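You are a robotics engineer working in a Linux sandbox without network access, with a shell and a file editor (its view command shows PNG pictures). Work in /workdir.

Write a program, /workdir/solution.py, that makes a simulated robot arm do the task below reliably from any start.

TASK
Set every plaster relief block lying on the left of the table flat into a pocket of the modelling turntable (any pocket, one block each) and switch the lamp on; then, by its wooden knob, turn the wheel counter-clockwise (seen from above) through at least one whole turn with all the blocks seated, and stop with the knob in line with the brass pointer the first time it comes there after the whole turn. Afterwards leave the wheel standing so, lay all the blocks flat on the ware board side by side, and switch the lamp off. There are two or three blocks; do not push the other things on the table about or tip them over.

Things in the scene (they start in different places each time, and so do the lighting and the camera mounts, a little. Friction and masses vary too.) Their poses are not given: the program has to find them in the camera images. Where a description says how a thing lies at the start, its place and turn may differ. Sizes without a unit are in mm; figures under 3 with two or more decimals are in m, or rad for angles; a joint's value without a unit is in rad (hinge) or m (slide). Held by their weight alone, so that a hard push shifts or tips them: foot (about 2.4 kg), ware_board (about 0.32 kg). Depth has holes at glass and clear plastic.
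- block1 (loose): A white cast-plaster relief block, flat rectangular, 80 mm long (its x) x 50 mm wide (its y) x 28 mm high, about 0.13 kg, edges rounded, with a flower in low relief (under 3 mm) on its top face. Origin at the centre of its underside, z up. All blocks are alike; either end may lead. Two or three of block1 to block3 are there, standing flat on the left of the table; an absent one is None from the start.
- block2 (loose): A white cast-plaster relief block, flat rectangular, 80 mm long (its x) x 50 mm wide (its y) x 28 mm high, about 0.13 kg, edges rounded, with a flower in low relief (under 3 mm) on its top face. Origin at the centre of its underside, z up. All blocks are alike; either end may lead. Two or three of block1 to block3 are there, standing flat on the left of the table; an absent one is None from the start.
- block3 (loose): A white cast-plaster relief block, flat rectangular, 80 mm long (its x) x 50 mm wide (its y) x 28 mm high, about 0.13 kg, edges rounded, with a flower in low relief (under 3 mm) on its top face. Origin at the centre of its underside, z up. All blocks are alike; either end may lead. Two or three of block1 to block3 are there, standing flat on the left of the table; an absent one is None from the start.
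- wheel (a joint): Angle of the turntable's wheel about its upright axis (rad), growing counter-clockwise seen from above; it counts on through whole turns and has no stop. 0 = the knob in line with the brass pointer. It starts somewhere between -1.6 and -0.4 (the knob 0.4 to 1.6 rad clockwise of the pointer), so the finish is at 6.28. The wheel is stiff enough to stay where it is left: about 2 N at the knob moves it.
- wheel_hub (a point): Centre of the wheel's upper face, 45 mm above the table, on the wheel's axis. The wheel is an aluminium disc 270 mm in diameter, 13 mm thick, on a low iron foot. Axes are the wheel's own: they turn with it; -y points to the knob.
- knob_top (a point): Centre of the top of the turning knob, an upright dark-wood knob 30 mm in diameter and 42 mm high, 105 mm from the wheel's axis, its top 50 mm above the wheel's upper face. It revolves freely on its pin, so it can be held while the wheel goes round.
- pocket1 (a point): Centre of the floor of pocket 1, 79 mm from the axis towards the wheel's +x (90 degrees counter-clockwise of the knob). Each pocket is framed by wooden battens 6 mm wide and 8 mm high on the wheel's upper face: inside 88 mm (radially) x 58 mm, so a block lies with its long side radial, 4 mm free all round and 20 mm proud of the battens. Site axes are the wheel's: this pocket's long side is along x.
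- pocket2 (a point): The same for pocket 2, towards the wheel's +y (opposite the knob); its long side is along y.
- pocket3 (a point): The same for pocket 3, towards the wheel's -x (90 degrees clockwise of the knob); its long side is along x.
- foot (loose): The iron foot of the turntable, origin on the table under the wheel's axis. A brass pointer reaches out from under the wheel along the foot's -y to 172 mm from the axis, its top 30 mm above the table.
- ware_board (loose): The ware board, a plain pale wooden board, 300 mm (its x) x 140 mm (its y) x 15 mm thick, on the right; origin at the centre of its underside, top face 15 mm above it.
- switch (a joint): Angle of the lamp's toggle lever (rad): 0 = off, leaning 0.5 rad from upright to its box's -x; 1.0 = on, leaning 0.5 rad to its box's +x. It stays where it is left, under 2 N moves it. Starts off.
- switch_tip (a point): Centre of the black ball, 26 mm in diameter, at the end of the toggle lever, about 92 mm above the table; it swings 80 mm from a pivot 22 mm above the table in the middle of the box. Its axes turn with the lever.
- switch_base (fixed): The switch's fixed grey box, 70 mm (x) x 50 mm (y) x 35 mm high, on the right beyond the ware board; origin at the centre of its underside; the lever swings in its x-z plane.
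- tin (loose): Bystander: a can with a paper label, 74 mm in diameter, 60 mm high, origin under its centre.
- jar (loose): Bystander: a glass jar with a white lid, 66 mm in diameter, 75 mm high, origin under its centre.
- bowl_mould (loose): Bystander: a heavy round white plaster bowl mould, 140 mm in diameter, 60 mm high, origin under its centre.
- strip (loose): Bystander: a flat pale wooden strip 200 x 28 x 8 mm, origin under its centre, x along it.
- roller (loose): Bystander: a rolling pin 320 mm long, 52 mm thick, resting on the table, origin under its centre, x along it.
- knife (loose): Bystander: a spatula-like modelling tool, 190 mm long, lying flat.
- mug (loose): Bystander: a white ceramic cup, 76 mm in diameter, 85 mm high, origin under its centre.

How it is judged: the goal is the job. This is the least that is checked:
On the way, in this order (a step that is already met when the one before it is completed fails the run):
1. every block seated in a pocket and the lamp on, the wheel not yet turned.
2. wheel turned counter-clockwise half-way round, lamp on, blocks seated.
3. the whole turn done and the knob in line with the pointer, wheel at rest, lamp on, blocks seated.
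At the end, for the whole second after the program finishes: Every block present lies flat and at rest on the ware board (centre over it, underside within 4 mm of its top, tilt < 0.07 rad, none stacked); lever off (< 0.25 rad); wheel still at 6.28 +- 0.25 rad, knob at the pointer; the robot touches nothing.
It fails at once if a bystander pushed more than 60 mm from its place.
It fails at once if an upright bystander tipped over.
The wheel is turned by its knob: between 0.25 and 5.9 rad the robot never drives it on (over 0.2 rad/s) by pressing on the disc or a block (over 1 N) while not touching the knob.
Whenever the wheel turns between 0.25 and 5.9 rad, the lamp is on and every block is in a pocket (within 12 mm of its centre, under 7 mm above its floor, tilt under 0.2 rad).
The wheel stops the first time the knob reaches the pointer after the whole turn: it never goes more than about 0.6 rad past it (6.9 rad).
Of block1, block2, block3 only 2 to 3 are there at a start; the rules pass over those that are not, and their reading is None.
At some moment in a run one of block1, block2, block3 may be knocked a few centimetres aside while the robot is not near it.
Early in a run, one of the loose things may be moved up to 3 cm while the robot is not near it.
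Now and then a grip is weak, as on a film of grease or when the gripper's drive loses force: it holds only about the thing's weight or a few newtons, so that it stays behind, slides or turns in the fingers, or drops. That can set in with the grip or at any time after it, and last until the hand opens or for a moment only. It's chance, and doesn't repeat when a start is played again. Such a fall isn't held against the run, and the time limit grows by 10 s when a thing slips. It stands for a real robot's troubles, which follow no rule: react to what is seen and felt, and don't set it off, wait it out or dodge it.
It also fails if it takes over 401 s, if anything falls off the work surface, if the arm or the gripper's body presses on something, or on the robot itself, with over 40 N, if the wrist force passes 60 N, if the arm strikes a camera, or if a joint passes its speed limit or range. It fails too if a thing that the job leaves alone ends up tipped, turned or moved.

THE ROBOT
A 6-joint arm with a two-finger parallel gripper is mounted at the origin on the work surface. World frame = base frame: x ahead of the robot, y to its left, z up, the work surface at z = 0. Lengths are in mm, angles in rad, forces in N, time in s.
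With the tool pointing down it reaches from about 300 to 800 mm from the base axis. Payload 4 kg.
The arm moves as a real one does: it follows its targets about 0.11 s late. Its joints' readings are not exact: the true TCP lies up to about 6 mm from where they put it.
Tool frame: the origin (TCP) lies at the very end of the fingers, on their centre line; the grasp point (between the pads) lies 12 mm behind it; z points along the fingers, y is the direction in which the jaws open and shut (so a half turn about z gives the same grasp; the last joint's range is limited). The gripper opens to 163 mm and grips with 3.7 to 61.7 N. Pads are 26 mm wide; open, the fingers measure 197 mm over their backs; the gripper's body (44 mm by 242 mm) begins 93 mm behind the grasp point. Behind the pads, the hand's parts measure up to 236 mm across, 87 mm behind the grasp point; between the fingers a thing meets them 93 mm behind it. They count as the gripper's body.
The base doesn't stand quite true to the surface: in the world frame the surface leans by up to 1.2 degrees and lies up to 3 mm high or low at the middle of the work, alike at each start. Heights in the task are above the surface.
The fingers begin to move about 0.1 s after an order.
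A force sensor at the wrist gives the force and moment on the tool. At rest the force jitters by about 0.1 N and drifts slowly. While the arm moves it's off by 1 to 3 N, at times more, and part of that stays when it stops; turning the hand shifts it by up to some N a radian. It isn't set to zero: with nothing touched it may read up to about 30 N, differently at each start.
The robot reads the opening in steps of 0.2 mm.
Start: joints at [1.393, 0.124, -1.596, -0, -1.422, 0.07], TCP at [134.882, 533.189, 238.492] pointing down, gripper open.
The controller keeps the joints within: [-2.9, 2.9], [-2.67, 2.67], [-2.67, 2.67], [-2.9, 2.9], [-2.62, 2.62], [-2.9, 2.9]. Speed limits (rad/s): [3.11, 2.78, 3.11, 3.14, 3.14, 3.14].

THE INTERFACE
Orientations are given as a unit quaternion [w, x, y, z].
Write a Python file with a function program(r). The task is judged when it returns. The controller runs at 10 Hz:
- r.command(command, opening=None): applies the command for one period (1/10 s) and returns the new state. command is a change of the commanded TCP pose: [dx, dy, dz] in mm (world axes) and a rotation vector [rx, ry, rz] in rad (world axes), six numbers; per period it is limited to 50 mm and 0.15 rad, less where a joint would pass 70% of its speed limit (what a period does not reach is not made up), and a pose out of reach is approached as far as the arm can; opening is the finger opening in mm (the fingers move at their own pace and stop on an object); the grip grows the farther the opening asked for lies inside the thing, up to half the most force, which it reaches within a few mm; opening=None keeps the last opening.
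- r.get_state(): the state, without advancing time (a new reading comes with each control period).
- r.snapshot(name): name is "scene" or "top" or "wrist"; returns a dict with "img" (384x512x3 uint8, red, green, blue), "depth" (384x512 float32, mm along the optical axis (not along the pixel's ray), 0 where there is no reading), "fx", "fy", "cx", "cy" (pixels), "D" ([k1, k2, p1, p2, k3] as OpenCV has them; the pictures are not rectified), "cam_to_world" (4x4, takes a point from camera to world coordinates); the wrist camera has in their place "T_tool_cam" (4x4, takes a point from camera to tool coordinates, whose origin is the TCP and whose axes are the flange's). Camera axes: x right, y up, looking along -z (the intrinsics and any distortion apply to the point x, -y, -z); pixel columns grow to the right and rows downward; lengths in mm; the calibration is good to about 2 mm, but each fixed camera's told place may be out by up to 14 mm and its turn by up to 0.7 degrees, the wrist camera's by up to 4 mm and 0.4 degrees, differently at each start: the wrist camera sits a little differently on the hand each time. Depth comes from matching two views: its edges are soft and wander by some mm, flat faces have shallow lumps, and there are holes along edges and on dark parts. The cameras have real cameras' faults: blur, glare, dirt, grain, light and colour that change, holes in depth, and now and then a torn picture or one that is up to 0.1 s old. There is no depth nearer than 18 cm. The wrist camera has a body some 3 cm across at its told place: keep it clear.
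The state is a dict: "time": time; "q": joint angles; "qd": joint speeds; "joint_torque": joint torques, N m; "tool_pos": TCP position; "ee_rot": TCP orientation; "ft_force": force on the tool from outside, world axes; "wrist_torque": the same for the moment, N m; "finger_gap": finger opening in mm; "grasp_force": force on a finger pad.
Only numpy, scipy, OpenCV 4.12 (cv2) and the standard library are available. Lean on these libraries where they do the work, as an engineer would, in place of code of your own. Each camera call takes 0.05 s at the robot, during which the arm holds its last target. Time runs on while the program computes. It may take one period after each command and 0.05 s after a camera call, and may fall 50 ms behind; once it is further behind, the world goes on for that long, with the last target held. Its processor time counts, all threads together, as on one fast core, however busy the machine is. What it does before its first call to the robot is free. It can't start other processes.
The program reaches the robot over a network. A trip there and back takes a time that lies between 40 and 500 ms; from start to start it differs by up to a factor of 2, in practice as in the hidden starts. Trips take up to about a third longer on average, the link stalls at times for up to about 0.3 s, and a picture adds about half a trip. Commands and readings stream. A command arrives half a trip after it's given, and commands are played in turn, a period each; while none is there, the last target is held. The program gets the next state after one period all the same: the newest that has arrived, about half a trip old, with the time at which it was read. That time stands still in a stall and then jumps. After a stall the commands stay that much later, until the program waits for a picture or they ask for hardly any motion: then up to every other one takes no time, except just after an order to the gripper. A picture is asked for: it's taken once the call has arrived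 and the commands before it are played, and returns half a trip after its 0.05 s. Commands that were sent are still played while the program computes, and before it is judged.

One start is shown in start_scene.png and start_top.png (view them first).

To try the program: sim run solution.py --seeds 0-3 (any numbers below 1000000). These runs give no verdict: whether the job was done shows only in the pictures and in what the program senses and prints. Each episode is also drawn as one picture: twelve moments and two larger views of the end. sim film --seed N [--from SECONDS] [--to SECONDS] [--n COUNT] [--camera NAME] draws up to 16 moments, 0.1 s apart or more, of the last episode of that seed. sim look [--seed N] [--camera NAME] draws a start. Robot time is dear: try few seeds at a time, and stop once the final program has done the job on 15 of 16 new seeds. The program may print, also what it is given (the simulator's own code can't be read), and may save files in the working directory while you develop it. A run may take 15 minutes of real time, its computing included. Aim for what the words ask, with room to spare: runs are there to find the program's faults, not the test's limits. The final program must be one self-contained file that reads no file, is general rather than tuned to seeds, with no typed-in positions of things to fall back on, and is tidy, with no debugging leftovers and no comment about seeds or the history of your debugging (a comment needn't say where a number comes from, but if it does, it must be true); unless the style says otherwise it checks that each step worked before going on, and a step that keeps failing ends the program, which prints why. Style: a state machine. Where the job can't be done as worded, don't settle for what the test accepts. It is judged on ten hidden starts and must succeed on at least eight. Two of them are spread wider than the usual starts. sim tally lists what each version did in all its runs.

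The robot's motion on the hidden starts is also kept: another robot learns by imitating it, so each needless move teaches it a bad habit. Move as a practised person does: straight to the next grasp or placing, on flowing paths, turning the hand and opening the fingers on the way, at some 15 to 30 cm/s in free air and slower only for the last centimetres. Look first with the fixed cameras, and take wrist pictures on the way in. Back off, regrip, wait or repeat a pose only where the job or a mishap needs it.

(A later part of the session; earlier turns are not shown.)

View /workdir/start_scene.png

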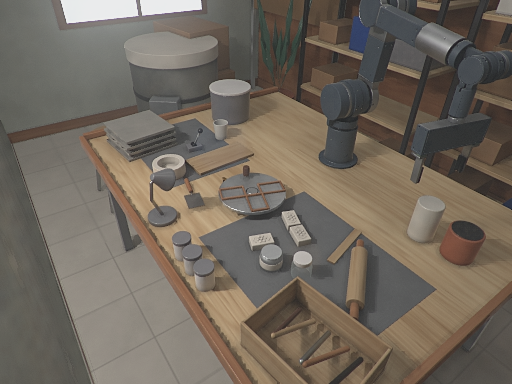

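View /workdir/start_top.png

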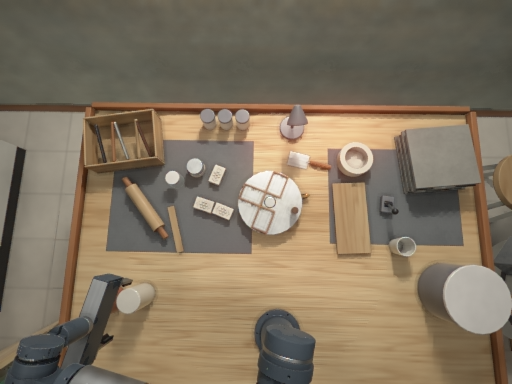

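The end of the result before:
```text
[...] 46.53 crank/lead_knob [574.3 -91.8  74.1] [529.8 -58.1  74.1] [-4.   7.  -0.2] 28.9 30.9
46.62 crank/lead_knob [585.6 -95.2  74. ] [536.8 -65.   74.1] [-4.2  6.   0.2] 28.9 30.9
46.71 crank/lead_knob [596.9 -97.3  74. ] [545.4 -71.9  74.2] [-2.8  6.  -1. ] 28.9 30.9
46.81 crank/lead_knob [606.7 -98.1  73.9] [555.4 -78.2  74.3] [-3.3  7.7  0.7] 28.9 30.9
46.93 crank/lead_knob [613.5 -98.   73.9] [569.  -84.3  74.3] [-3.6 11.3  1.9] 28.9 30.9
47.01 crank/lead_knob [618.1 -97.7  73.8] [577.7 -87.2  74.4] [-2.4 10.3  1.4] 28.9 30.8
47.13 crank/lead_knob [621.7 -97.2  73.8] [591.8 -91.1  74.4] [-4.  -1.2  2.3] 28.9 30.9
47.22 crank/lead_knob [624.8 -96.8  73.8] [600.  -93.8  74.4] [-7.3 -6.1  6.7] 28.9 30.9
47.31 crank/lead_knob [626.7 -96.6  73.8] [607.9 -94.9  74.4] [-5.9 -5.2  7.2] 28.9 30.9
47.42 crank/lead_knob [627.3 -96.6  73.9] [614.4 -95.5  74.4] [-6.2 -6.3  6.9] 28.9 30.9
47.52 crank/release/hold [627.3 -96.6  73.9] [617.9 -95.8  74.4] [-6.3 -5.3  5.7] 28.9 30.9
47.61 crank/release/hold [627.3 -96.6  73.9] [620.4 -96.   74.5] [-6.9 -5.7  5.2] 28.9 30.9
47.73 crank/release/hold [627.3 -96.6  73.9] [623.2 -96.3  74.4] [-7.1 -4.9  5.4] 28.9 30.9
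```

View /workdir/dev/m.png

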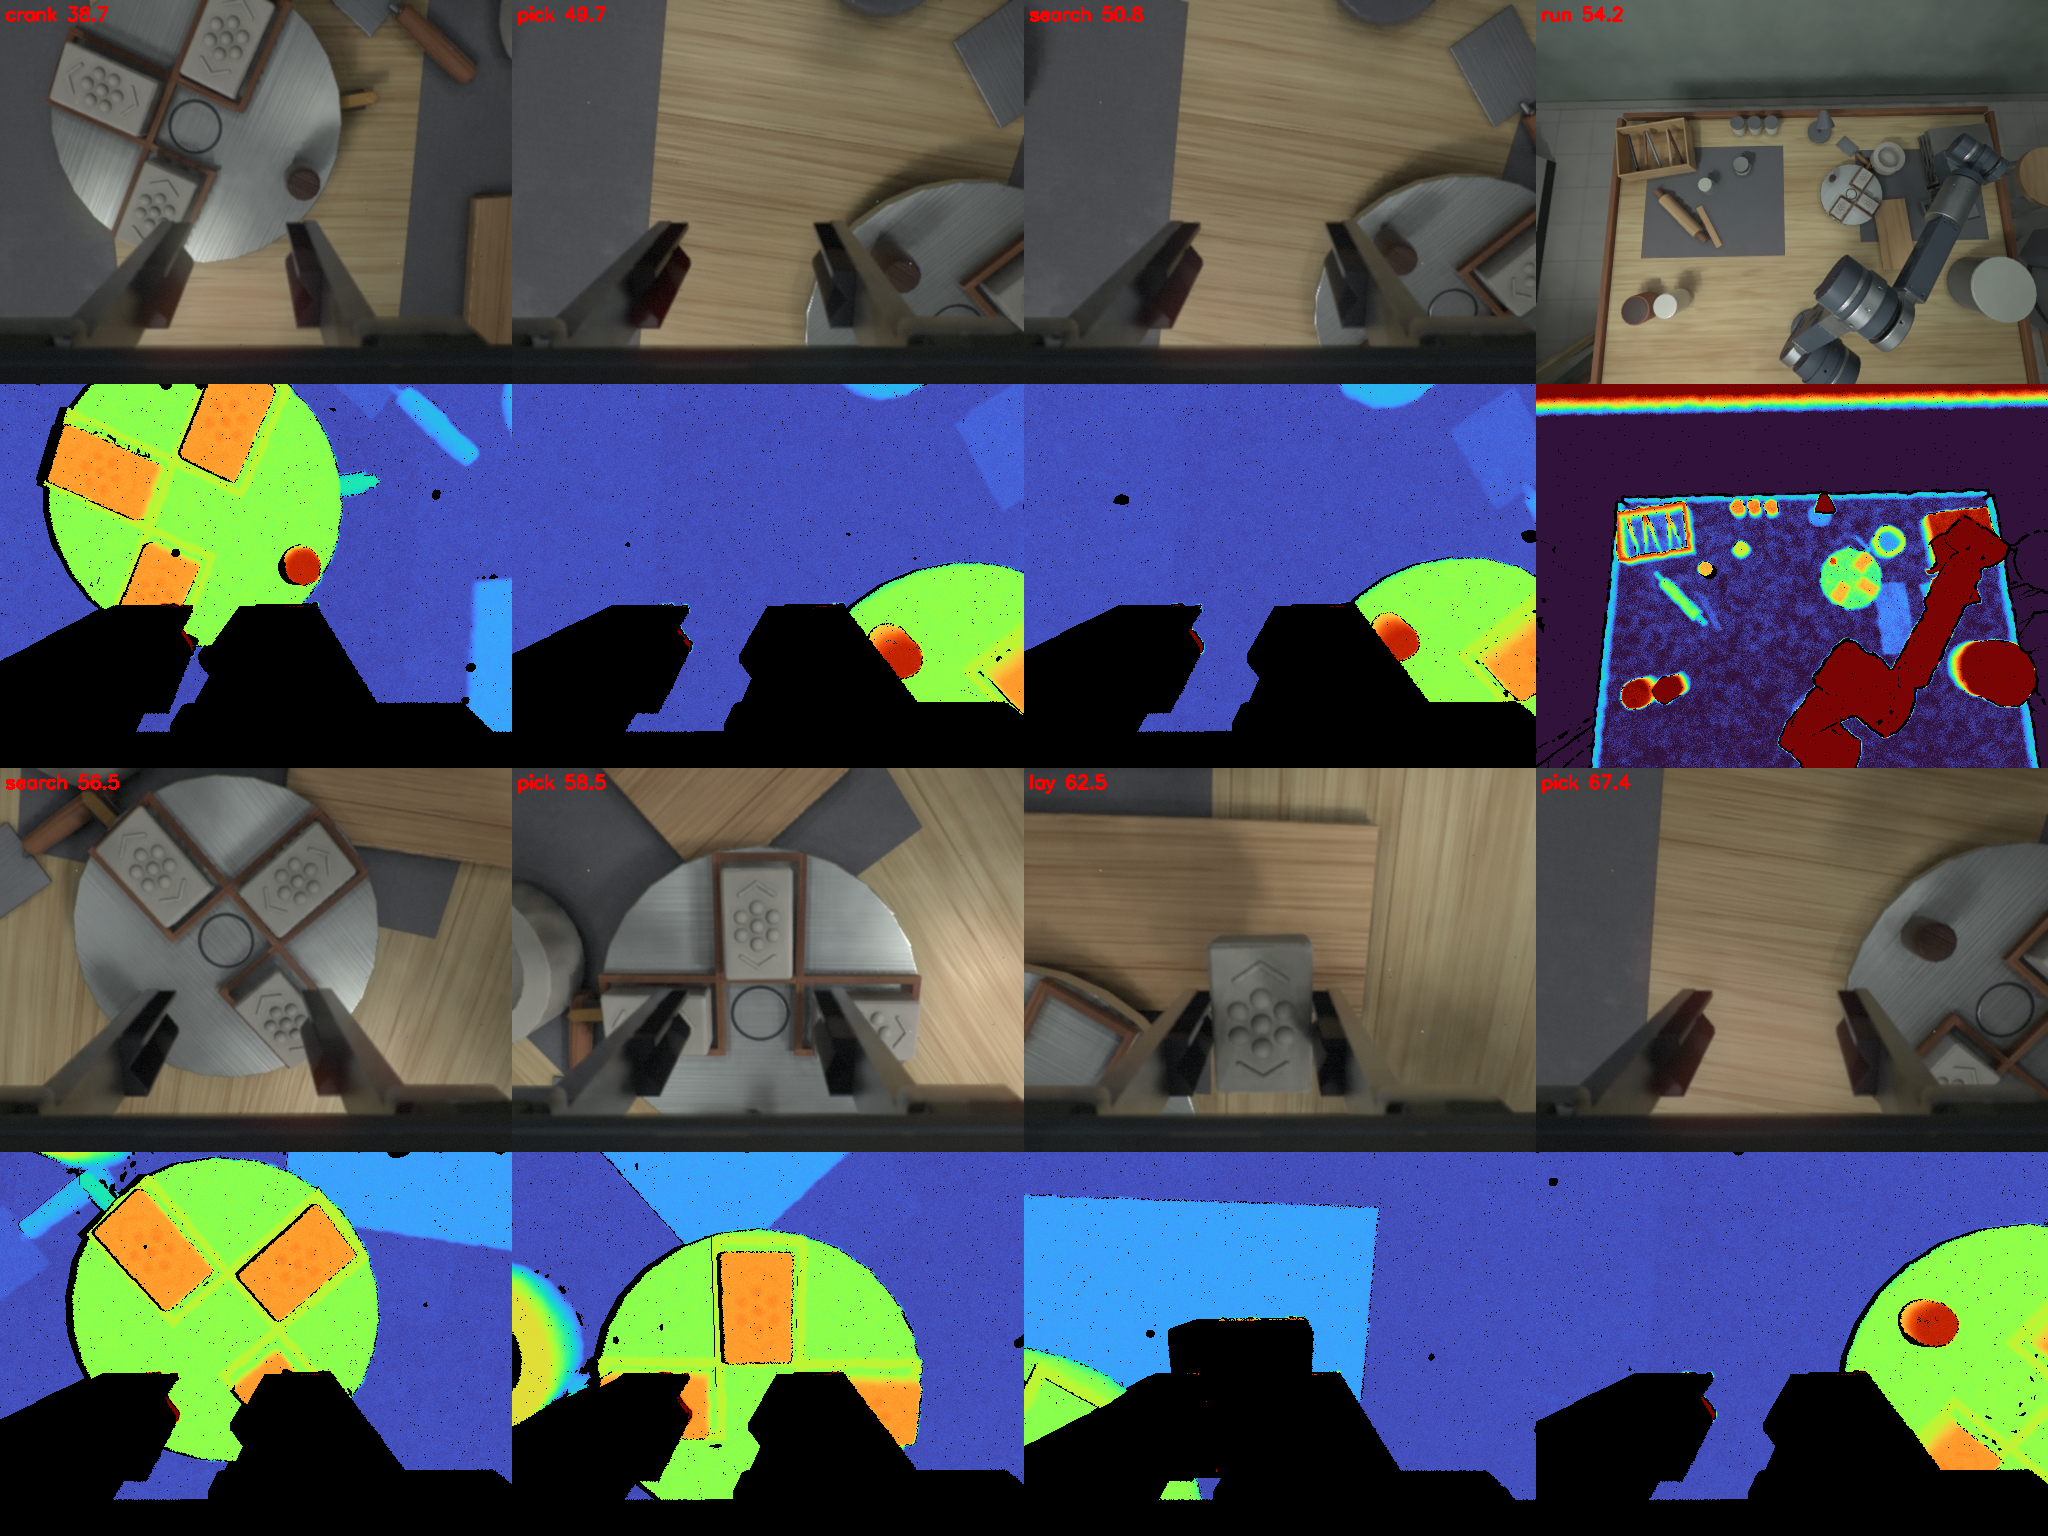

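```bash
cd /workdir; PYTHONPATH=dev python3 - <<'E'
from ed import Ed
with Ed() as rep:
    rep('''    evidence = view.evidence(plane, below, above)
    shape''','''    if not len(centres):
        return []
    evidence = view.evidence(plane, below, above)
    shape''')
s=open('dev/wrap.py').read()
s=s.replace("except Exception: traceback.print_exc(file=sys.stdout)","except BaseException: traceback.print_exc(file=sys.stdout)")
open('dev/wrap.py','w').write(s)
hook='''
def sweep(a,w):
    for o in np.arange(w+.4,w-2.1,-.2):
        a.opening=o;a.hold(4);print('%.1f gap %.2f F %.1f'%(o,a.state['finger_gap'],a.state['grasp_force']))
def slide(a,o,f0,dz=-.3,n=14):
    a.opening=o;a.hold(5);out=[]
    for i in range(n): a.step(a.pose+[0,0,dz,0,0,0]);out.append(a.state['ft_force'][2]-f0)
    a.hold(3);print('slide',o,'grip %.1f'%a.state['grasp_force'],np.round(out,1),a.state['ft_force'][2]-f0)
def grip(a,w,sq):
    a.hold(3);f0=a.state['ft_force'][2];sweep(a,w);a.held_width=None
    if w<40:
        slide(a,29.6,f0);slide(a,29.3,f0);slide(a,29.6,f0,.3,16)
        a.opening=50;a.hold(3);raise S.Stuck('end')
    slide(a,49.6,f0);a.opening=66;a.hold(3)
S.Arm.grip=grip
S.Job.seat=lambda j:(setattr(j,'grasp',None),S.State.CRANK)[1]
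'''
open('dev/exp.py','w').write(s.replace('#HOOK',hook))
E
sim run dev/exp.py --seeds 2
```

View /workdir/pics/part_0_2.png

```text
seed 2: ran (60.12 s, 0.1 s of it while the program computed)
  peaks (forces smoothed over 0.04 s; joint_speed as a share of its limit): {'wrist_N': 32.7, 'joint_speed': 0.28}
  printed:
       0.0 s  found 3 blocks, the wheel, the board and the switch
    50.4 gap 60.52 F 0.0
    50.2 gap 50.14 F 0.2
    50.0 gap 50.14 F 0.3
    49.8 gap 49.89 F 6.8
    49.6 gap 49.89 F 14.2
    49.4 gap 49.89 F 21.3
    49.2 gap 49.89 F 28.3
    49.0 gap 49.89 F 30.8
    48.8 gap 49.89 F 30.8
    48.6 gap 49.89 F 30.8
    48.4 gap 49.89 F 30.8
    48.2 gap 49.89 F 30.8
    48.0 gap 49.89 F 30.8
    slide 49.6 grip 14.2 [ 0.1  0.1  0.1  0.1  0.2  3.7  9.5 13.8 17.  20.3 23.3 26.8 30.2 30.4] 30.427186905451247
      13.2 s  the hand bumped on its way to the knob
    50.4 gap 65.95 F 0.0
    50.2 gap 50.39 F 0.3
    50.0 gap 50.14 F 0.2
    49.8 gap 50.14 F 0.9
    49.6 gap 49.89 F 7.2
    49.4 gap 49.89 F 20.8
    49.2 gap 49.89 F 27.9
    49.0 gap 49.89 F 28.5
    48.8 gap 49.89 F 30.8
    48.6 gap 49.89 F 30.8
    48.4 gap 49.89 F 30.8
    48.2 gap 49.89 F 30.8
    48.0 gap 49.89 F 30.8
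    slide 49.6 grip 14.2 [ 0.4  0.4  0.5  0.4  0.4  8.8 11.  13.8 18.2 22.2 24.8 28.9 30.  28.9] 29.10816100748875
      24.5 s  the hand bumped on its way to the knob
    50.4 gap 61.75 F 0.0
    50.2 gap 50.39 F 0.3
    50.0 gap 50.14 F 0.3
    49.8 gap 49.89 F 6.5
    49.6 gap 49.89 F 14.2
    49.4 gap 49.89 F 21.2
    49.2 gap 49.89 F 28.4
    49.0 gap 49.89 F 28.4
    48.8 gap 49.89 F 30.8
    48.6 gap 49.89 F 30.8
    48.4 gap 49.89 F 30.8
    48.2 gap 49.89 F 30.8
    48.0 gap 49.89 F 30.8
    slide 49.6 grip 14.3 [-0.6 -0.5 -0.5 -0.5 -0.2  5.6 10.8 14.1 17.4 19.7 24.3 26.9 27.9 27.9] 27.287023082227805
      35.9 s  the hand bumped on its way to the knob
    50.4 gap 58.05 F 0.0
    50.2 gap 50.39 F 0.3
    50.0 gap 50.14 F 0.0
    49.8 gap 49.89 F 7.0
    49.6 gap 49.89 F 14.1
    49.4 gap 49.89 F 21.2
    49.2 gap 49.89 F 28.3
    49.0 gap 49.89 F 30.9
    48.8 gap 49.89 F 30.8
    48.6 gap 49.89 F 30.8
    48.4 gap 49.89 F 30.8
    48.2 gap 49.89 F 30.8
    48.0 gap 49.89 F 30.8
    slide 49.6 grip 14.2 [ 0.2  0.3  0.2  0.3  3.6 10.1 10.1 16.  18.7 22.9 26.1 30.4 29.8 29.6] 28.400269139105653
      47.1 s  the hand bumped on its way to the knob
    50.4 gap 54.83 F 0.0
    50.2 gap 50.14 F 0.3
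    50.0 gap 50.14 F 0.2
    49.8 gap 49.89 F 7.1
    49.6 gap 49.89 F 10.1
    49.4 gap 49.89 F 20.7
    49.2 gap 49.89 F 26.2
    49.0 gap 49.89 F 30.8
    48.8 gap 49.89 F 30.8
    48.6 gap 49.89 F 30.8
    48.4 gap 49.89 F 30.8
    48.2 gap 49.89 F 30.8
    48.0 gap 49.89 F 30.8
    slide 49.6 grip 14.3 [ 0.3  0.2  0.1  0.3  4.2  9.4 11.6 15.8 19.2 22.  26.  27.  29.3 28.6] 29.276150821086244
      58.5 s  the hand bumped on its way to the knob
    Giving up the hand bumped on its way to the knob (5 times)
    data/r1799219787_34049.pkl
seed 2 drawn, picture: /workdir/pics/film_16_2.png
1 run
```

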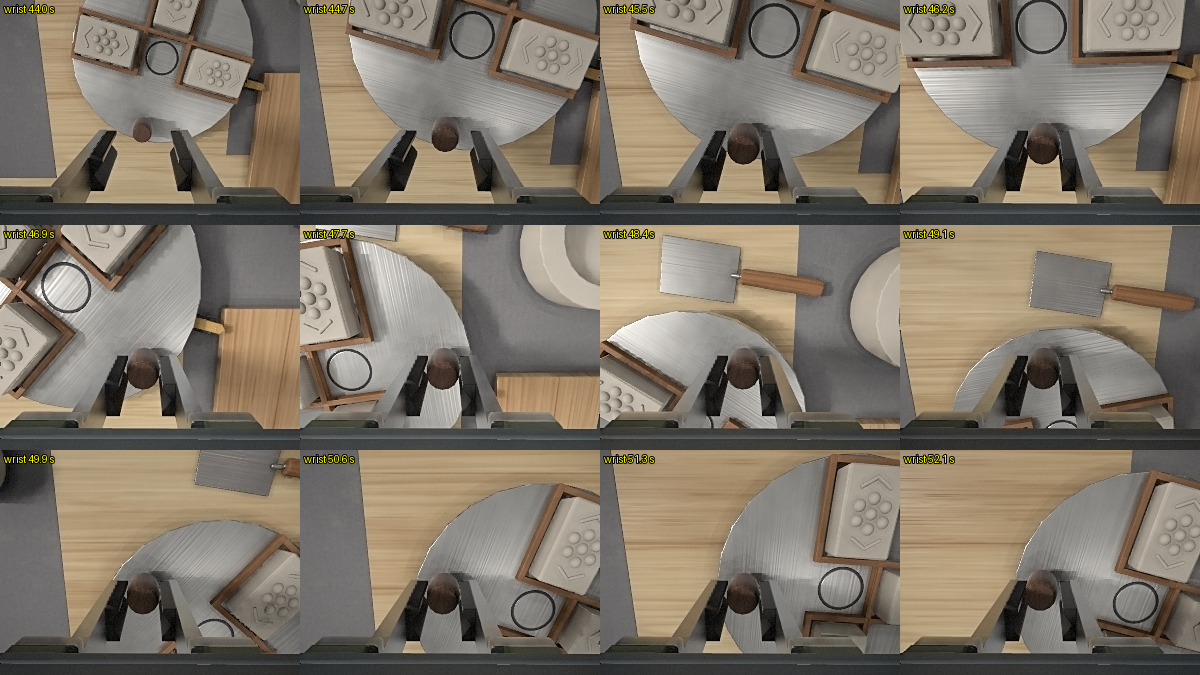

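```bash
cd /workdir; python3 - <<'E'
s=open('dev/exp.py').read()
s=s.replace("S.Job.seat=","S.Job.choose=lambda j:S.State.CRANK\nS.Job.seat=").replace("np.arange(w+.4,w-2.1,-.2)","np.arange(w+.6,w-2.5,-.2)")
s=s.replace("slide(a,29.6,f0);slide(a,29.3,f0);slide(a,29.6,f0,.3,16)","""o=30
        for i in range(14):
            a.opening=o;a.hold(4)
            if a.state['grasp_force']>4:break
            o-=.1
        slide(a,o,f0);slide(a,o,f0,.3,14)
        out=[];F0=a.state['ft_force']
        for i in range(12): a.step(a.pose+[-.3,0,0,0,0,0]);out.append([*(a.state['ft_force']-F0),a.state['grasp_force'],a.state['finger_gap']])
        print(np.round(out,1))""")
open('dev/exp.py','w').write(s)
E
sim run dev/exp.py --seeds 2
```

```text
seed 2: ran (21.23 s, 0.27 s of it while the program computed)
  peaks (forces smoothed over 0.04 s; joint_speed as a share of its limit): {'wrist_N': 2.67, 'joint_speed': 0.21}
  printed:
       0.0 s  found 3 blocks, the wheel, the board and the switch
    30.6 gap 45.70 F 0.0
    30.4 gap 30.38 F 0.0
    30.2 gap 30.38 F 0.0
    30.0 gap 30.13 F 0.1
    29.8 gap 29.89 F 0.4
    29.6 gap 29.89 F 2.0
    29.4 gap 29.64 F 6.5
    29.2 gap 29.39 F 9.5
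    29.0 gap 29.39 F 13.2
    28.8 gap 29.15 F 18.2
    28.6 gap 29.15 F 22.5
    28.4 gap 29.15 F 27.6
    28.2 gap 28.90 F 30.9
    28.0 gap 28.90 F 30.9
    27.8 gap 28.90 F 30.9
    27.6 gap 28.90 F 30.9
    slide 30 grip 0.0 [ 0.3  0.4  0.3  0.3  0.2 -0.1  0.   0.1  0.2  0.1  0.3  0.1  0.2  0.2] 0.2915673241112984
    slide 30 grip 0.4 [ 0.2  0.2  0.2  0.2  0.2  0.2  0.2  0.   0.1 -0.3  0.   0.  -0.5 -0.1] -0.9401141262007542
    [[ 0.   0.4  0.   0.5 29.9]
     [-0.1  0.4 -0.3  0.5 30.1]
     [-0.3  0.2 -0.3  0.5 30.1]
     [-0.3  0.4 -0.3  0.5 30.1]
     [-0.3  0.5 -0.3  0.6 30.1]
     [-0.1  0.9 -0.7  0.8 30.1]
     [-0.2  1.3 -1.   0.9 30.1]
     [-0.1  1.4 -1.1  0.9 30.1]
     [-0.1  1.4 -1.2  0.9 30.1]
     [ 0.  -0.4  1.2  0.2 30.1]
     [-0.3 -1.   0.9  0.  29.9]
     [-0.2 -0.7  0.9  0.  29.9]]
    Giving up end
    data/r1799219839_34049.pkl
seed 2 drawn, picture: /workdir/pics/film_17_2.png
1 run
```

```bash
cd /workdir; PYTHONPATH=dev python3 - <<'E'
from ed import Ed
with Ed() as rep:
    rep('''FIRM, LIGHT = 8.0, 2.0      # how far inside a thing the opening is asked; a light grip yields to a push
''','''FIRM, LIGHT = 8.0, 0.55     # how far inside a thing the opening is asked; a light grip yields to a push
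KNOB_GRIP_FORCE = 6.0       # light, so that the pads slide on the knob before they can tip the turntable
KNOB_PRESSURE = 5.0         # downwards: it keeps the foot on the table
''')
    rep('MAX_FAILURES = 5','MAX_FAILURES = 7')
    rep('''        self.held_width = None

    def measured_pose''','''        self.free_force = self.state["ft_force"]    # what the wrist reads with nothing touched
        self.held_width = None
        self.empty_readings = 0

    def measured_pose''')
    rep('''        self.pose = np.array(pose)

''','''        self.pose = np.array(pose)
        shortfall = (self.held_width or 0) - self.state["finger_gap"]
        if self.state["grasp_force"] < 0.5 and shortfall > 0.2:
            self.empty_readings += 3 if shortfall > 3 else 1
        else:
            self.empty_readings = 0

''')
    rep('''        return (self.held_width is not None and self.state["grasp_force"] < 1
                and self.state["finger_gap"] < self.held_width - 0.75 * LIGHT)
''','''        return self.held_width is not None and self.empty_readings >= 3
''')
    rep('''        start, rest_force = self.pose, self.state["ft_force"]
''','''        start, usual_forces = self.pose, np.array([self.free_force, self.state["ft_force"]])
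''')
    rep('''np.linalg.norm(self.state["ft_force"] - rest_force) > force_limit''','''np.linalg.norm(self.state["ft_force"] - usual_forces, axis=1).min() > force_limit''')
    rep('''        measured = self.measured_pose(self.pose[3])
        if np''','''        self.free_force = self.state["ft_force"]
        measured = self.measured_pose(self.pose[3])
        if np''')
    rep('''        free_force = self.arm.state["ft_force"]
        self.arm.grip(KNOB_DIAMETER, LIGHT)
        arrived = self.lead_knob(free_force)
''','''        self.arm.grip(KNOB_DIAMETER, LIGHT)
        arrived = self.lead_knob()
''')
    rep('''    def lead_knob(self, free_force):
        """Moves the held knob along its circle, giving way to radial and upright force so that the foot stays put."""''','''    def lead_knob(self):
        """Moves the held knob along its circle, giving way to the forces so that the foot stays put."""''')
    rep('''        arc = np.zeros((2, 6))
''','''        lowest, strain = height - 10, 0.0
        arc = np.zeros((2, 6))
''')
    rep('''            force = arm.state["ft_force"] - free_force
            if arm.lost_grip() or np.linalg.norm(force) > 30:
                return False
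            push = np.array([force[:2] @ unit(wheel.knob), force[2]])
            outwards, upwards = 0.012 * (push - np.clip(push, -1.5, 1.5))
            wheel.centre = wheel.centre + outwards * unit(wheel.knob)
            radius, height = radius + outwards / 2, height + upwards
''','''            force = arm.state["ft_force"] - arm.free_force
            strain += 0.4 * (np.linalg.norm(force[:2]) - strain)
            if arm.lost_grip() or strain > 16 or np.linalg.norm(force) > 35:
                return False
            if arm.state["finger_gap"] > KNOB_DIAMETER + 0.3 and arm.state["grasp_force"] == 0:
                continue    # this reading is from before the fingers shut
            push = force[:2] @ unit(wheel.knob)
            give = 0.015 * (push - np.clip(push, -1.5, 1.5))
            wheel.centre = wheel.centre + give * unit(wheel.knob)
            radius += give / 2
            height = max(height + 0.015 * (force[2] - KNOB_PRESSURE), lowest)
            arm.opening = np.clip(arm.opening + 0.003 * (arm.state["grasp_force"] - KNOB_GRIP_FORCE),
                                  KNOB_DIAMETER - 0.9, KNOB_DIAMETER - 0.3)
''')
    rep('''        self.arm.opening = self.grasp.width - LIGHT
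''','''        self.arm.opening = self.grasp.width - 0.7 * LIGHT
''')
    rep('''        if self.finish is None:
            pointer = find_pointer(view, self.table, wheel, wheel.knob + np.arange(0.1, 2.0, 0.02))
            if pointer is None:
                return self.failed("the pointer is not seen")
            self.finish = pointer + 2 * np.pi
''','''        if self.finish is None:
            pointer = find_pointer(view, self.table, wheel, wheel.knob + np.arange(0.1, 2.0, 0.02))
            if pointer is None:
                return self.unseen("the pointer")
            self.finish = pointer + 2 * np.pi
        else:
            self.renew_finish(view, wheel)
''')
    rep('''            if not self.check_knob(find_wheel(view, self.table, self.wheel)):
                return self.failed("the knob is not at the pointer")
''','''            wheel = find_wheel(view, self.table, self.wheel, 0.3)
            if wheel is not None:
                self.wheel = wheel
                self.renew_finish(view, wheel)
            if not self.check_knob(wheel, 0.08):
                return self.failed("the knob is not at the pointer")
''')
    rep('grid(self.wheel.centre, 50, 10)))','grid(self.wheel.centre, 50, 10)), 0.15)')
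    rep('def check_knob(self, wheel):','''def renew_finish(self, view, wheel):
        """Takes the pointer's bearing afresh if it is in the picture."""
        pointer = find_pointer(view, self.table, wheel, self.finish + np.arange(-0.4, 0.4, 0.02))
        if pointer is not None:
            self.finish = pointer

    def check_knob(self, wheel, tolerance):''')
    rep('self.finish)) > 0.12:','self.finish)) > tolerance:')
    rep('''    # ------------------------------------------------------------ the job's states
''','''    def unseen(self, thing, next_state=State.CHOOSE):
        """The next look is from farther off."""
        self.stand_off = min(self.stand_off + 30, 90)
        return self.failed(f"{thing} cannot be made out", next_state)

    # ------------------------------------------------------------ the job's states
''')
    rep('''        self.grasp = None
        self.missing = None ''','''        self.grasp = None
        self.hand_down = False          # at a thing, so that it has to leave straight up
        self.stand_off = 0
        self.missing = None ''')
    rep('60 + 40 * self.failures["the pockets are not seen"]','60')
    rep('self.failed("the pockets are not seen", State.SEAT)','self.unseen("the pocket", State.SEAT)')
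    rep('''            return self.failed("the switch is not seen")
        pivot, lean''','''            return self.unseen("the switch")
        pivot, lean''')
    rep('self.failed("the switch is not seen")','self.unseen("the switch")')
    rep('self.failed("the wheel is not seen")','self.unseen("the wheel")')
    rep('self.failed("the board is not seen under the block", State.LAY)','self.unseen("the board", State.LAY)')
    rep('''        return self.travel(np.r_[target[:2] - LOOK_BACK * unit(target[3]), target[2] + height, target[3],
                                 self.table.tilt], opening)''','''        return self.travel(np.r_[target[:2] - LOOK_BACK * unit(target[3]), target[2] + height + self.stand_off,
                                 target[3], self.table.tilt], opening)''')
    rep('''floor[1:].max()), start[2])
''','''floor[1:].max()), start[2] + 35 * self.hand_down)
        self.hand_down = False
''')
    rep('''        start = self.arm.pose
        level =''','''        start, self.hand_down, self.stand_off = self.arm.pose, True, 0
        level =''')
    rep('''        if not self.descend(swing[0]):
            return self.failed("the fingers bumped on their way down to the lever")
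        self.arm.grip(2 * BALL_RADIUS, LIGHT)
        swung = self.arm.follow(timed(swing, LEVER_SPEED), force_limit=30)
        if not (self.arm.release(BALL_OPENING) and swung):
            return self.failed("the lever did not go over")
''','''        if abs(angles[-1] - start) > 0.07:
            if not self.descend(swing[0]):
                return self.failed("the fingers bumped on their way down to the lever")
            self.arm.grip(2 * BALL_RADIUS, LIGHT)
            swung = self.arm.follow(timed(swing, LEVER_SPEED), force_limit=30)
            if not (self.arm.release(BALL_OPENING) and swung):
                return self.failed("the lever did not go over")
''')
E
sim run dev/wrap.py --seeds 1-2; python3 dev/s.py -2 -1;  python3 dev/t.py -1 lead | cut -c1-130
```

```text
seed 1: ran (56.55 s, 0.38 s of it while the program computed)
  peaks (forces smoothed over 0.04 s; joint_speed as a share of its limit): {'wrist_N': 27.65, 'joint_speed': 0.37}
  printed:
       0.0 s  found 3 blocks, the wheel, the board and the switch
       9.7 s  a block lies in pocket 2
      18.8 s  a block lies in pocket 3
      28.1 s  a block lies in pocket 1
      35.2 s  the lamp is on
      47.7 s  the knob did not come round
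      49.6 s  the wheel cannot be made out
      50.7 s  the wheel cannot be made out
      51.9 s  the wheel cannot be made out
      53.1 s  the wheel cannot be made out
      53.8 s  the wheel cannot be made out
      54.4 s  the wheel cannot be made out
      55.1 s  the wheel cannot be made out
    Giving up the wheel cannot be made out (7 times)
    data/r1799220028_32213.pkl
seed 2: ran (58.0 s, 0.36 s of it while the program computed)
  peaks (forces smoothed over 0.04 s; joint_speed as a share of its limit): {'wrist_N': 18.8, 'joint_speed': 0.28}
  printed:
       0.0 s  found 3 blocks, the wheel, the board and the switch
      10.4 s  a block lies in pocket 3
      19.3 s  a block lies in pocket 1
      29.4 s  a block lies in pocket 2
      36.2 s  the lamp is on
      49.0 s  the knob did not come round
      50.9 s  the wheel cannot be made out
      52.1 s  the wheel cannot be made out
      53.2 s  the wheel cannot be made out
      54.5 s  the wheel cannot be made out
      55.2 s  the wheel cannot be made out
      55.8 s  the wheel cannot be made out
      56.6 s  the wheel cannot be made out
    Giving up the wheel cannot be made out (7 times)
    data/r1799220026_34049.pkl
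seed 1 drawn, picture: /workdir/pics/film_19_1.png
seed 2 drawn, picture: /workdir/pics/film_19_2.png
2 run
--- -2 mount [ 2.3  0.7 -1.5]
9.0 seat/set_down/lower_block [-0.3 -0.9 -2.3] [ 1.4  0.5 -0.4] gap 49.9 grip 13.7
17.8 seat/set_down/lower_block [-0.2 -1.5 -1.8] [0.9 1.8 0.6] gap 49.9 grip 13.7
28.0 seat/set_down/lower_block [-0.7 -0.7 -2.4] [ 2.   0.8 -0.7] gap 49.9 grip 13.7
34.8 switch/follow [-6.2 -5.9  0.1] [4.1 1.4 5.1] gap 25.4 grip 4.5
41.6 crank/lead_knob [-8.6 -6.7 -9.6] [ 5.9 11.3 15.5] gap 29.4 grip 0.0
--- -1 mount [ 1.1  4.  -0.3]
8.4 seat/set_down/lower_block [-0.8 -1.5 -2.1] [ 1.8  0.4 -0.6] gap 49.9 grip 12.9
9.6 seat/set_down [-4.6 -1.1  0.3] [ 0.3  0.9 27.9] gap 49.9 grip 12.8
17.4 seat/set_down/lower_block [-1.3  0.  -1.2] [ 0.8  1.6 -0.5] gap 49.9 grip 13.6
26.8 seat/set_down/lower_block [-1.4 -0.6 -2.1] [ 0.7  0.8 -0.2] gap 49.9 grip 13.5
33.8 switch/follow [-8.3 -4.5  0.1] [-0.8  0.9  8.8] gap 25.4 grip 4.5
40.8 crank/lead_knob [-12.2  -4.8 -10.6] [ 6.7 10.  15.7] gap 29.6 grip 0.0
40.83 crank/lead_knob [568.9 -90.6  74.1] [566.  -89.4  74.4] [-0.5  0.1  0.2] 43.2 0.0
40.92 crank/lead_knob [573.9 -92.6  74. ] [566.  -89.5  74.4] [-0.6  0.1  0.4] 31.6 0.0
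41.01 crank/lead_knob [581.9 -95.3  74. ] [566.1 -89.4  74.4] [0.7 6.7 1. ] 29.9 3.8
41.13 crank/lead_knob [592.6 -97.6  73.9] [566.2 -89.4  74.4] [0.5 6.6 2.6] 29.6 7.4
41.19 crank/lead_knob [604.4 -98.8  73.8] [566.4 -89.4  74.1] [-1.   6.5 13.6] 29.6 7.5
41.30 crank/lead_knob [616.3 -98.7  73.8] [569.7 -90.7  74.2] [-3.6 -0.6 10.7] 29.6 7.4
41.43 crank/lead_knob [628.1 -97.4  73.8] [578.3 -93.8  74.2] [-5.2 -1.9 12.5] 29.6 7.5
41.46 crank/lead_knob [639.6 -94.8  73.8] [580.5 -94.5  74.2] [-5.  -2.8 13.6] 29.6 7.5
41.61 crank/lead_knob [650.8 -90.9  73.8] [597.1 -98.1  74.2] [-3.7 -3.4 13.3] 29.6 7.6
41.72 crank/lead_knob [661.5 -85.8  73.8] [610.3 -99.3  74.2] [-4.2  7.  14.4] 29.6 7.6
41.83 crank/lead_knob [671.5 -79.3  73.8] [622.6 -99.1  74.1] [-4.5 10.  15.7] 29.6 7.9
41.92 crank/lead_knob [680.7 -71.7  73.8] [634.  -97.3  74. ] [-5.2  9.4 14.1] 29.6 7.7
42.02 crank/lead_knob [688.9 -63.1  73.8] [644.1 -94.5  73.8] [-7.   7.  14.2] 29.6 7.5
42.12 crank/lead_knob [696.2 -53.7  73.8] [655.8 -89.9  73.6] [-7.2  4.8 14.2] 29.6 7.3
42.22 crank/lead_knob [702.3 -43.5  73.8] [665.3 -84.8  73.6] [-6.6  2.8 13.9] 29.6 7.2
42.33 crank/lead_knob [707.3 -32.8  73.8] [676.7 -77.   73.6] [-3.2  0.5 12.2] 29.6 7.1
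42.39 crank/lead_knob [711.1 -21.6  73.8] [681.9 -72.5  73.5] [-4.3 -1.1 10.7] 29.6 7.0
42.51 crank/lead_knob [713.6 -10.   73.7] [691.5 -62.6  73.5] [-1.1 -3.  10. ] 29.6 7.0
42.63 crank/lead_knob [714.8   1.7  73.7] [700.3 -50.6  73.4] [-0.3 -4.6  8.1] 29.6 7.0
42.71 crank/lead_knob [714.7  13.5  73.7] [704.7 -42.9  73.3] [ 0.9 -3.6  8. ] 29.6 6.9
42.83 crank/lead_knob [713.3  25.3  73.6] [710.2 -30.2  73.3] [ 3.1 -4.2  5.1] 29.6 6.9
42.91 crank/lead_knob [710.6  36.7  73.5] [713.1 -20.7  73.2] [ 3.7 -4.4  3.9] 29.6 6.8
43.02 crank/lead_knob [706.6  47.9  73.4] [715.6  -7.1  73. ] [ 5.2 -4.8  3.3] 29.6 6.7
43.12 crank/lead_knob [701.4  58.4  73.4] [716.2   4.8  72.9] [ 4.2 -2.2  1.8] 29.6 6.6
43.23 crank/lead_knob [695.1  68.4  73.3] [715.8  16.6  72.8] [ 0.8 -2.4  1. ] 29.6 6.6
43.33 crank/lead_knob [687.5  77.5  73.2] [713.6  28.6  72.6] [ 3.6 -2.   4.3] 29.6 6.5
43.43 crank/lead_knob [679.1  85.8  73.2] [709.3  41.4  72.5] [ 5.2 -1.2  2.2] 29.6 6.5
43.52 crank/lead_knob [669.7  93.   73.1] [704.9  51.5  72.4] [4.1 1.3 1.5] 29.6 6.4
43.62 crank/lead_knob [659.7  99.2  73.1] [699.   61.9  72.3] [6.7 0.6 1.8] 29.6 6.4
43.73 crank/lead_knob [649.  104.2  73.1] [691.9  71.4  72.2] [5.5 1.3 1. ] 29.6 6.4
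43.83 crank/lead_knob [637.8 107.9  73.1] [683.1  80.8  72.1] [ 6.3  3.2 -0.8] 29.6 6.4
43.92 crank/lead_knob [626.2 110.4  73.1] [674.7  87.9  72. ] [4.4 2.2 0.3] 29.6 6.4
44.02 crank/lead_knob [614.4 111.6  73.1] [664.7  94.6  72. ] [5.1 3.5 0. ] 29.6 6.3
44.12 crank/lead_knob [602.6 111.4  73.1] [654.  100.1  71.9] [ 4.3  2.8 -1.2] 29.6 6.3
44.22 crank/lead_knob [590.9 109.9  73.1] [643.8 104.1  71.8] [ 3.3  1.9 -0.9] 29.6 6.3
44.30 crank/lead_knob [579.4 107.   73.2] [634.2 106.7  71.8] [ 2.4  3.3 -1.1] 29.6 6.3
44.42 crank/lead_knob [568.3 102.8  73.2] [619.4 109.   71.8] [ 2.3  1.9 -1.7] 29.6 6.2
44.52 crank/lead_knob [557.7  97.4  73.2] [608.5 109.3  71.7] [ 2.3  2.  -1.3] 29.6 6.2
44.62 crank/lead_knob [547.9  90.8  73.3] [596.6 108.3  71.8] [ 3.   1.8 -1.3] 29.6 6.2
44.73 crank/lead_knob [538.8  83.2  73.3] [583.9 105.8  71.8] [ 1.8  0.6 -3.3] 29.6 6.2
44.82 crank/lead_knob [530.6  74.5  73.3] [573.4 103.   71.8] [ 4.2 -3.4 -2.7] 29.6 6.2
44.89 crank/lead_knob [523.5  65.   73.4] [565.  100.7  71.9] [ 3.3 -1.9 -3.7] 29.6 6.2
45.03 crank/lead_knob [517.6  54.7  73.4] [550.3  93.3  71.9] [ 2.9  0.9 -5.4] 29.6 6.1
45.12 crank/lead_knob [512.7  43.9  73.3] [542.3  87.5  72. ] [ 0.6  3.2 -3.3] 29.6 6.1
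45.21 crank/lead_knob [509.2  32.6  73.3] [534.2  80.2  72.1] [-0.1  3.  -3.7] 29.6 6.2
45.33 crank/lead_knob [506.9  20.9  73.3] [525.   69.2  72.3] [-0.9  2.5 -8.2] 29.6 6.1
45.42 crank/lead_knob [506.    9.1  73.3] [518.5  58.6  72.5] [-2.1  1.1 -8.5] 29.6 6.1
45.51 crank/lead_knob [506.4  -2.8  73.2] [514.   49.5  72.6] [ -3.1   1.3 -10. ] 29.6 6.1
45.62 crank/lead_knob [508.1 -14.5  73. ] [509.6  37.4  72.9] [-2.7  1.3 -9.6] 29.6 6.1
45.67 crank/lead_knob [511.1 -26.   72.9] [508.1  31.7  73. ] [ -4.4   1.1 -10.6] 29.6 6.1
45.82 crank/lead_knob [515.4 -37.   72.7] [505.7  14.3  73.2] [ -5.    1.7 -10.4] 29.6 6.1
45.92 crank/lead_knob [520.9 -47.5  72.5] [505.8   1.5  73.3] [ -4.2   1.4 -10.5] 29.6 6.0
46.03 crank/lead_knob [527.6 -57.4  72.3] [506.2 -11.2  73.1] [-3.4  2.9 -4.8] 29.6 6.1
46.13 crank/lead_knob [535.3 -66.3  72.2] [509.1 -22.6  73.3] [-4.7  2.9 -7.5] 29.6 6.1
46.18 crank/lead_knob [544.  -74.4  72. ] [511.5 -28.2  73.3] [-5.5  2.3 -5.9] 29.6 6.1
46.33 crank/lead_knob [553.6 -81.5  71.8] [519.6 -43.4  73.3] [-7.5  3.  -0.6] 29.6 6.1
46.43 crank/lead_knob [563.8 -87.4  71.7] [526.  -54.3  73.4] [-10.2   3.    2.9] 29.6 6.1
46.53 crank/lead_knob [574.7 -92.1  71.7] [533.3 -63.7  73.4] [-10.6   1.5   6.6] 29.6 6.1
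46.62 crank/lead_knob [586.  -95.7  71.6] [540.3 -70.8  73.5] [-10.9  -0.2   7.4] 29.6 6.1
46.71 crank/lead_knob [597.3 -97.8  71.6] [548.7 -77.9  73.5] [-10.   -0.9   6.9] 29.6 6.2
46.81 crank/lead_knob [607.  -98.7  71.6] [558.6 -84.6  73.5] [-10.3  -2.    7.6] 29.6 6.3
46.93 crank/lead_knob [613.9 -98.8  71.5] [571.9 -91.5  73.4] [-12.2  -1.4   9.7] 29.6 6.4
47.01 crank/lead_knob [618.3 -98.6  71.6] [580.3 -94.8  73.5] [-11.6  -3.    9.5] 29.6 6.5
47.13 crank/lead_knob [621.9 -98.4  71.6] [594.5 -98.6  73.5] [-10.6  -3.7   7.1] 29.6 6.8
47.22 crank/lead_knob [625.1 -98.1  71.6] [604.2 -99.9  73.2] [-2.  -0.4  1.8] 29.6 1.5
47.31 crank/lead_knob [627.  -97.8  71.6] [ 611.9 -100.6   72.7] [-0.4  0.7  0.7] 29.6 0.0
47.42 crank/lead_knob [627.5 -97.7  71.5] [ 618.3 -101.3   72.4] [-0.2 -0.3  0.3] 29.6 0.0
```

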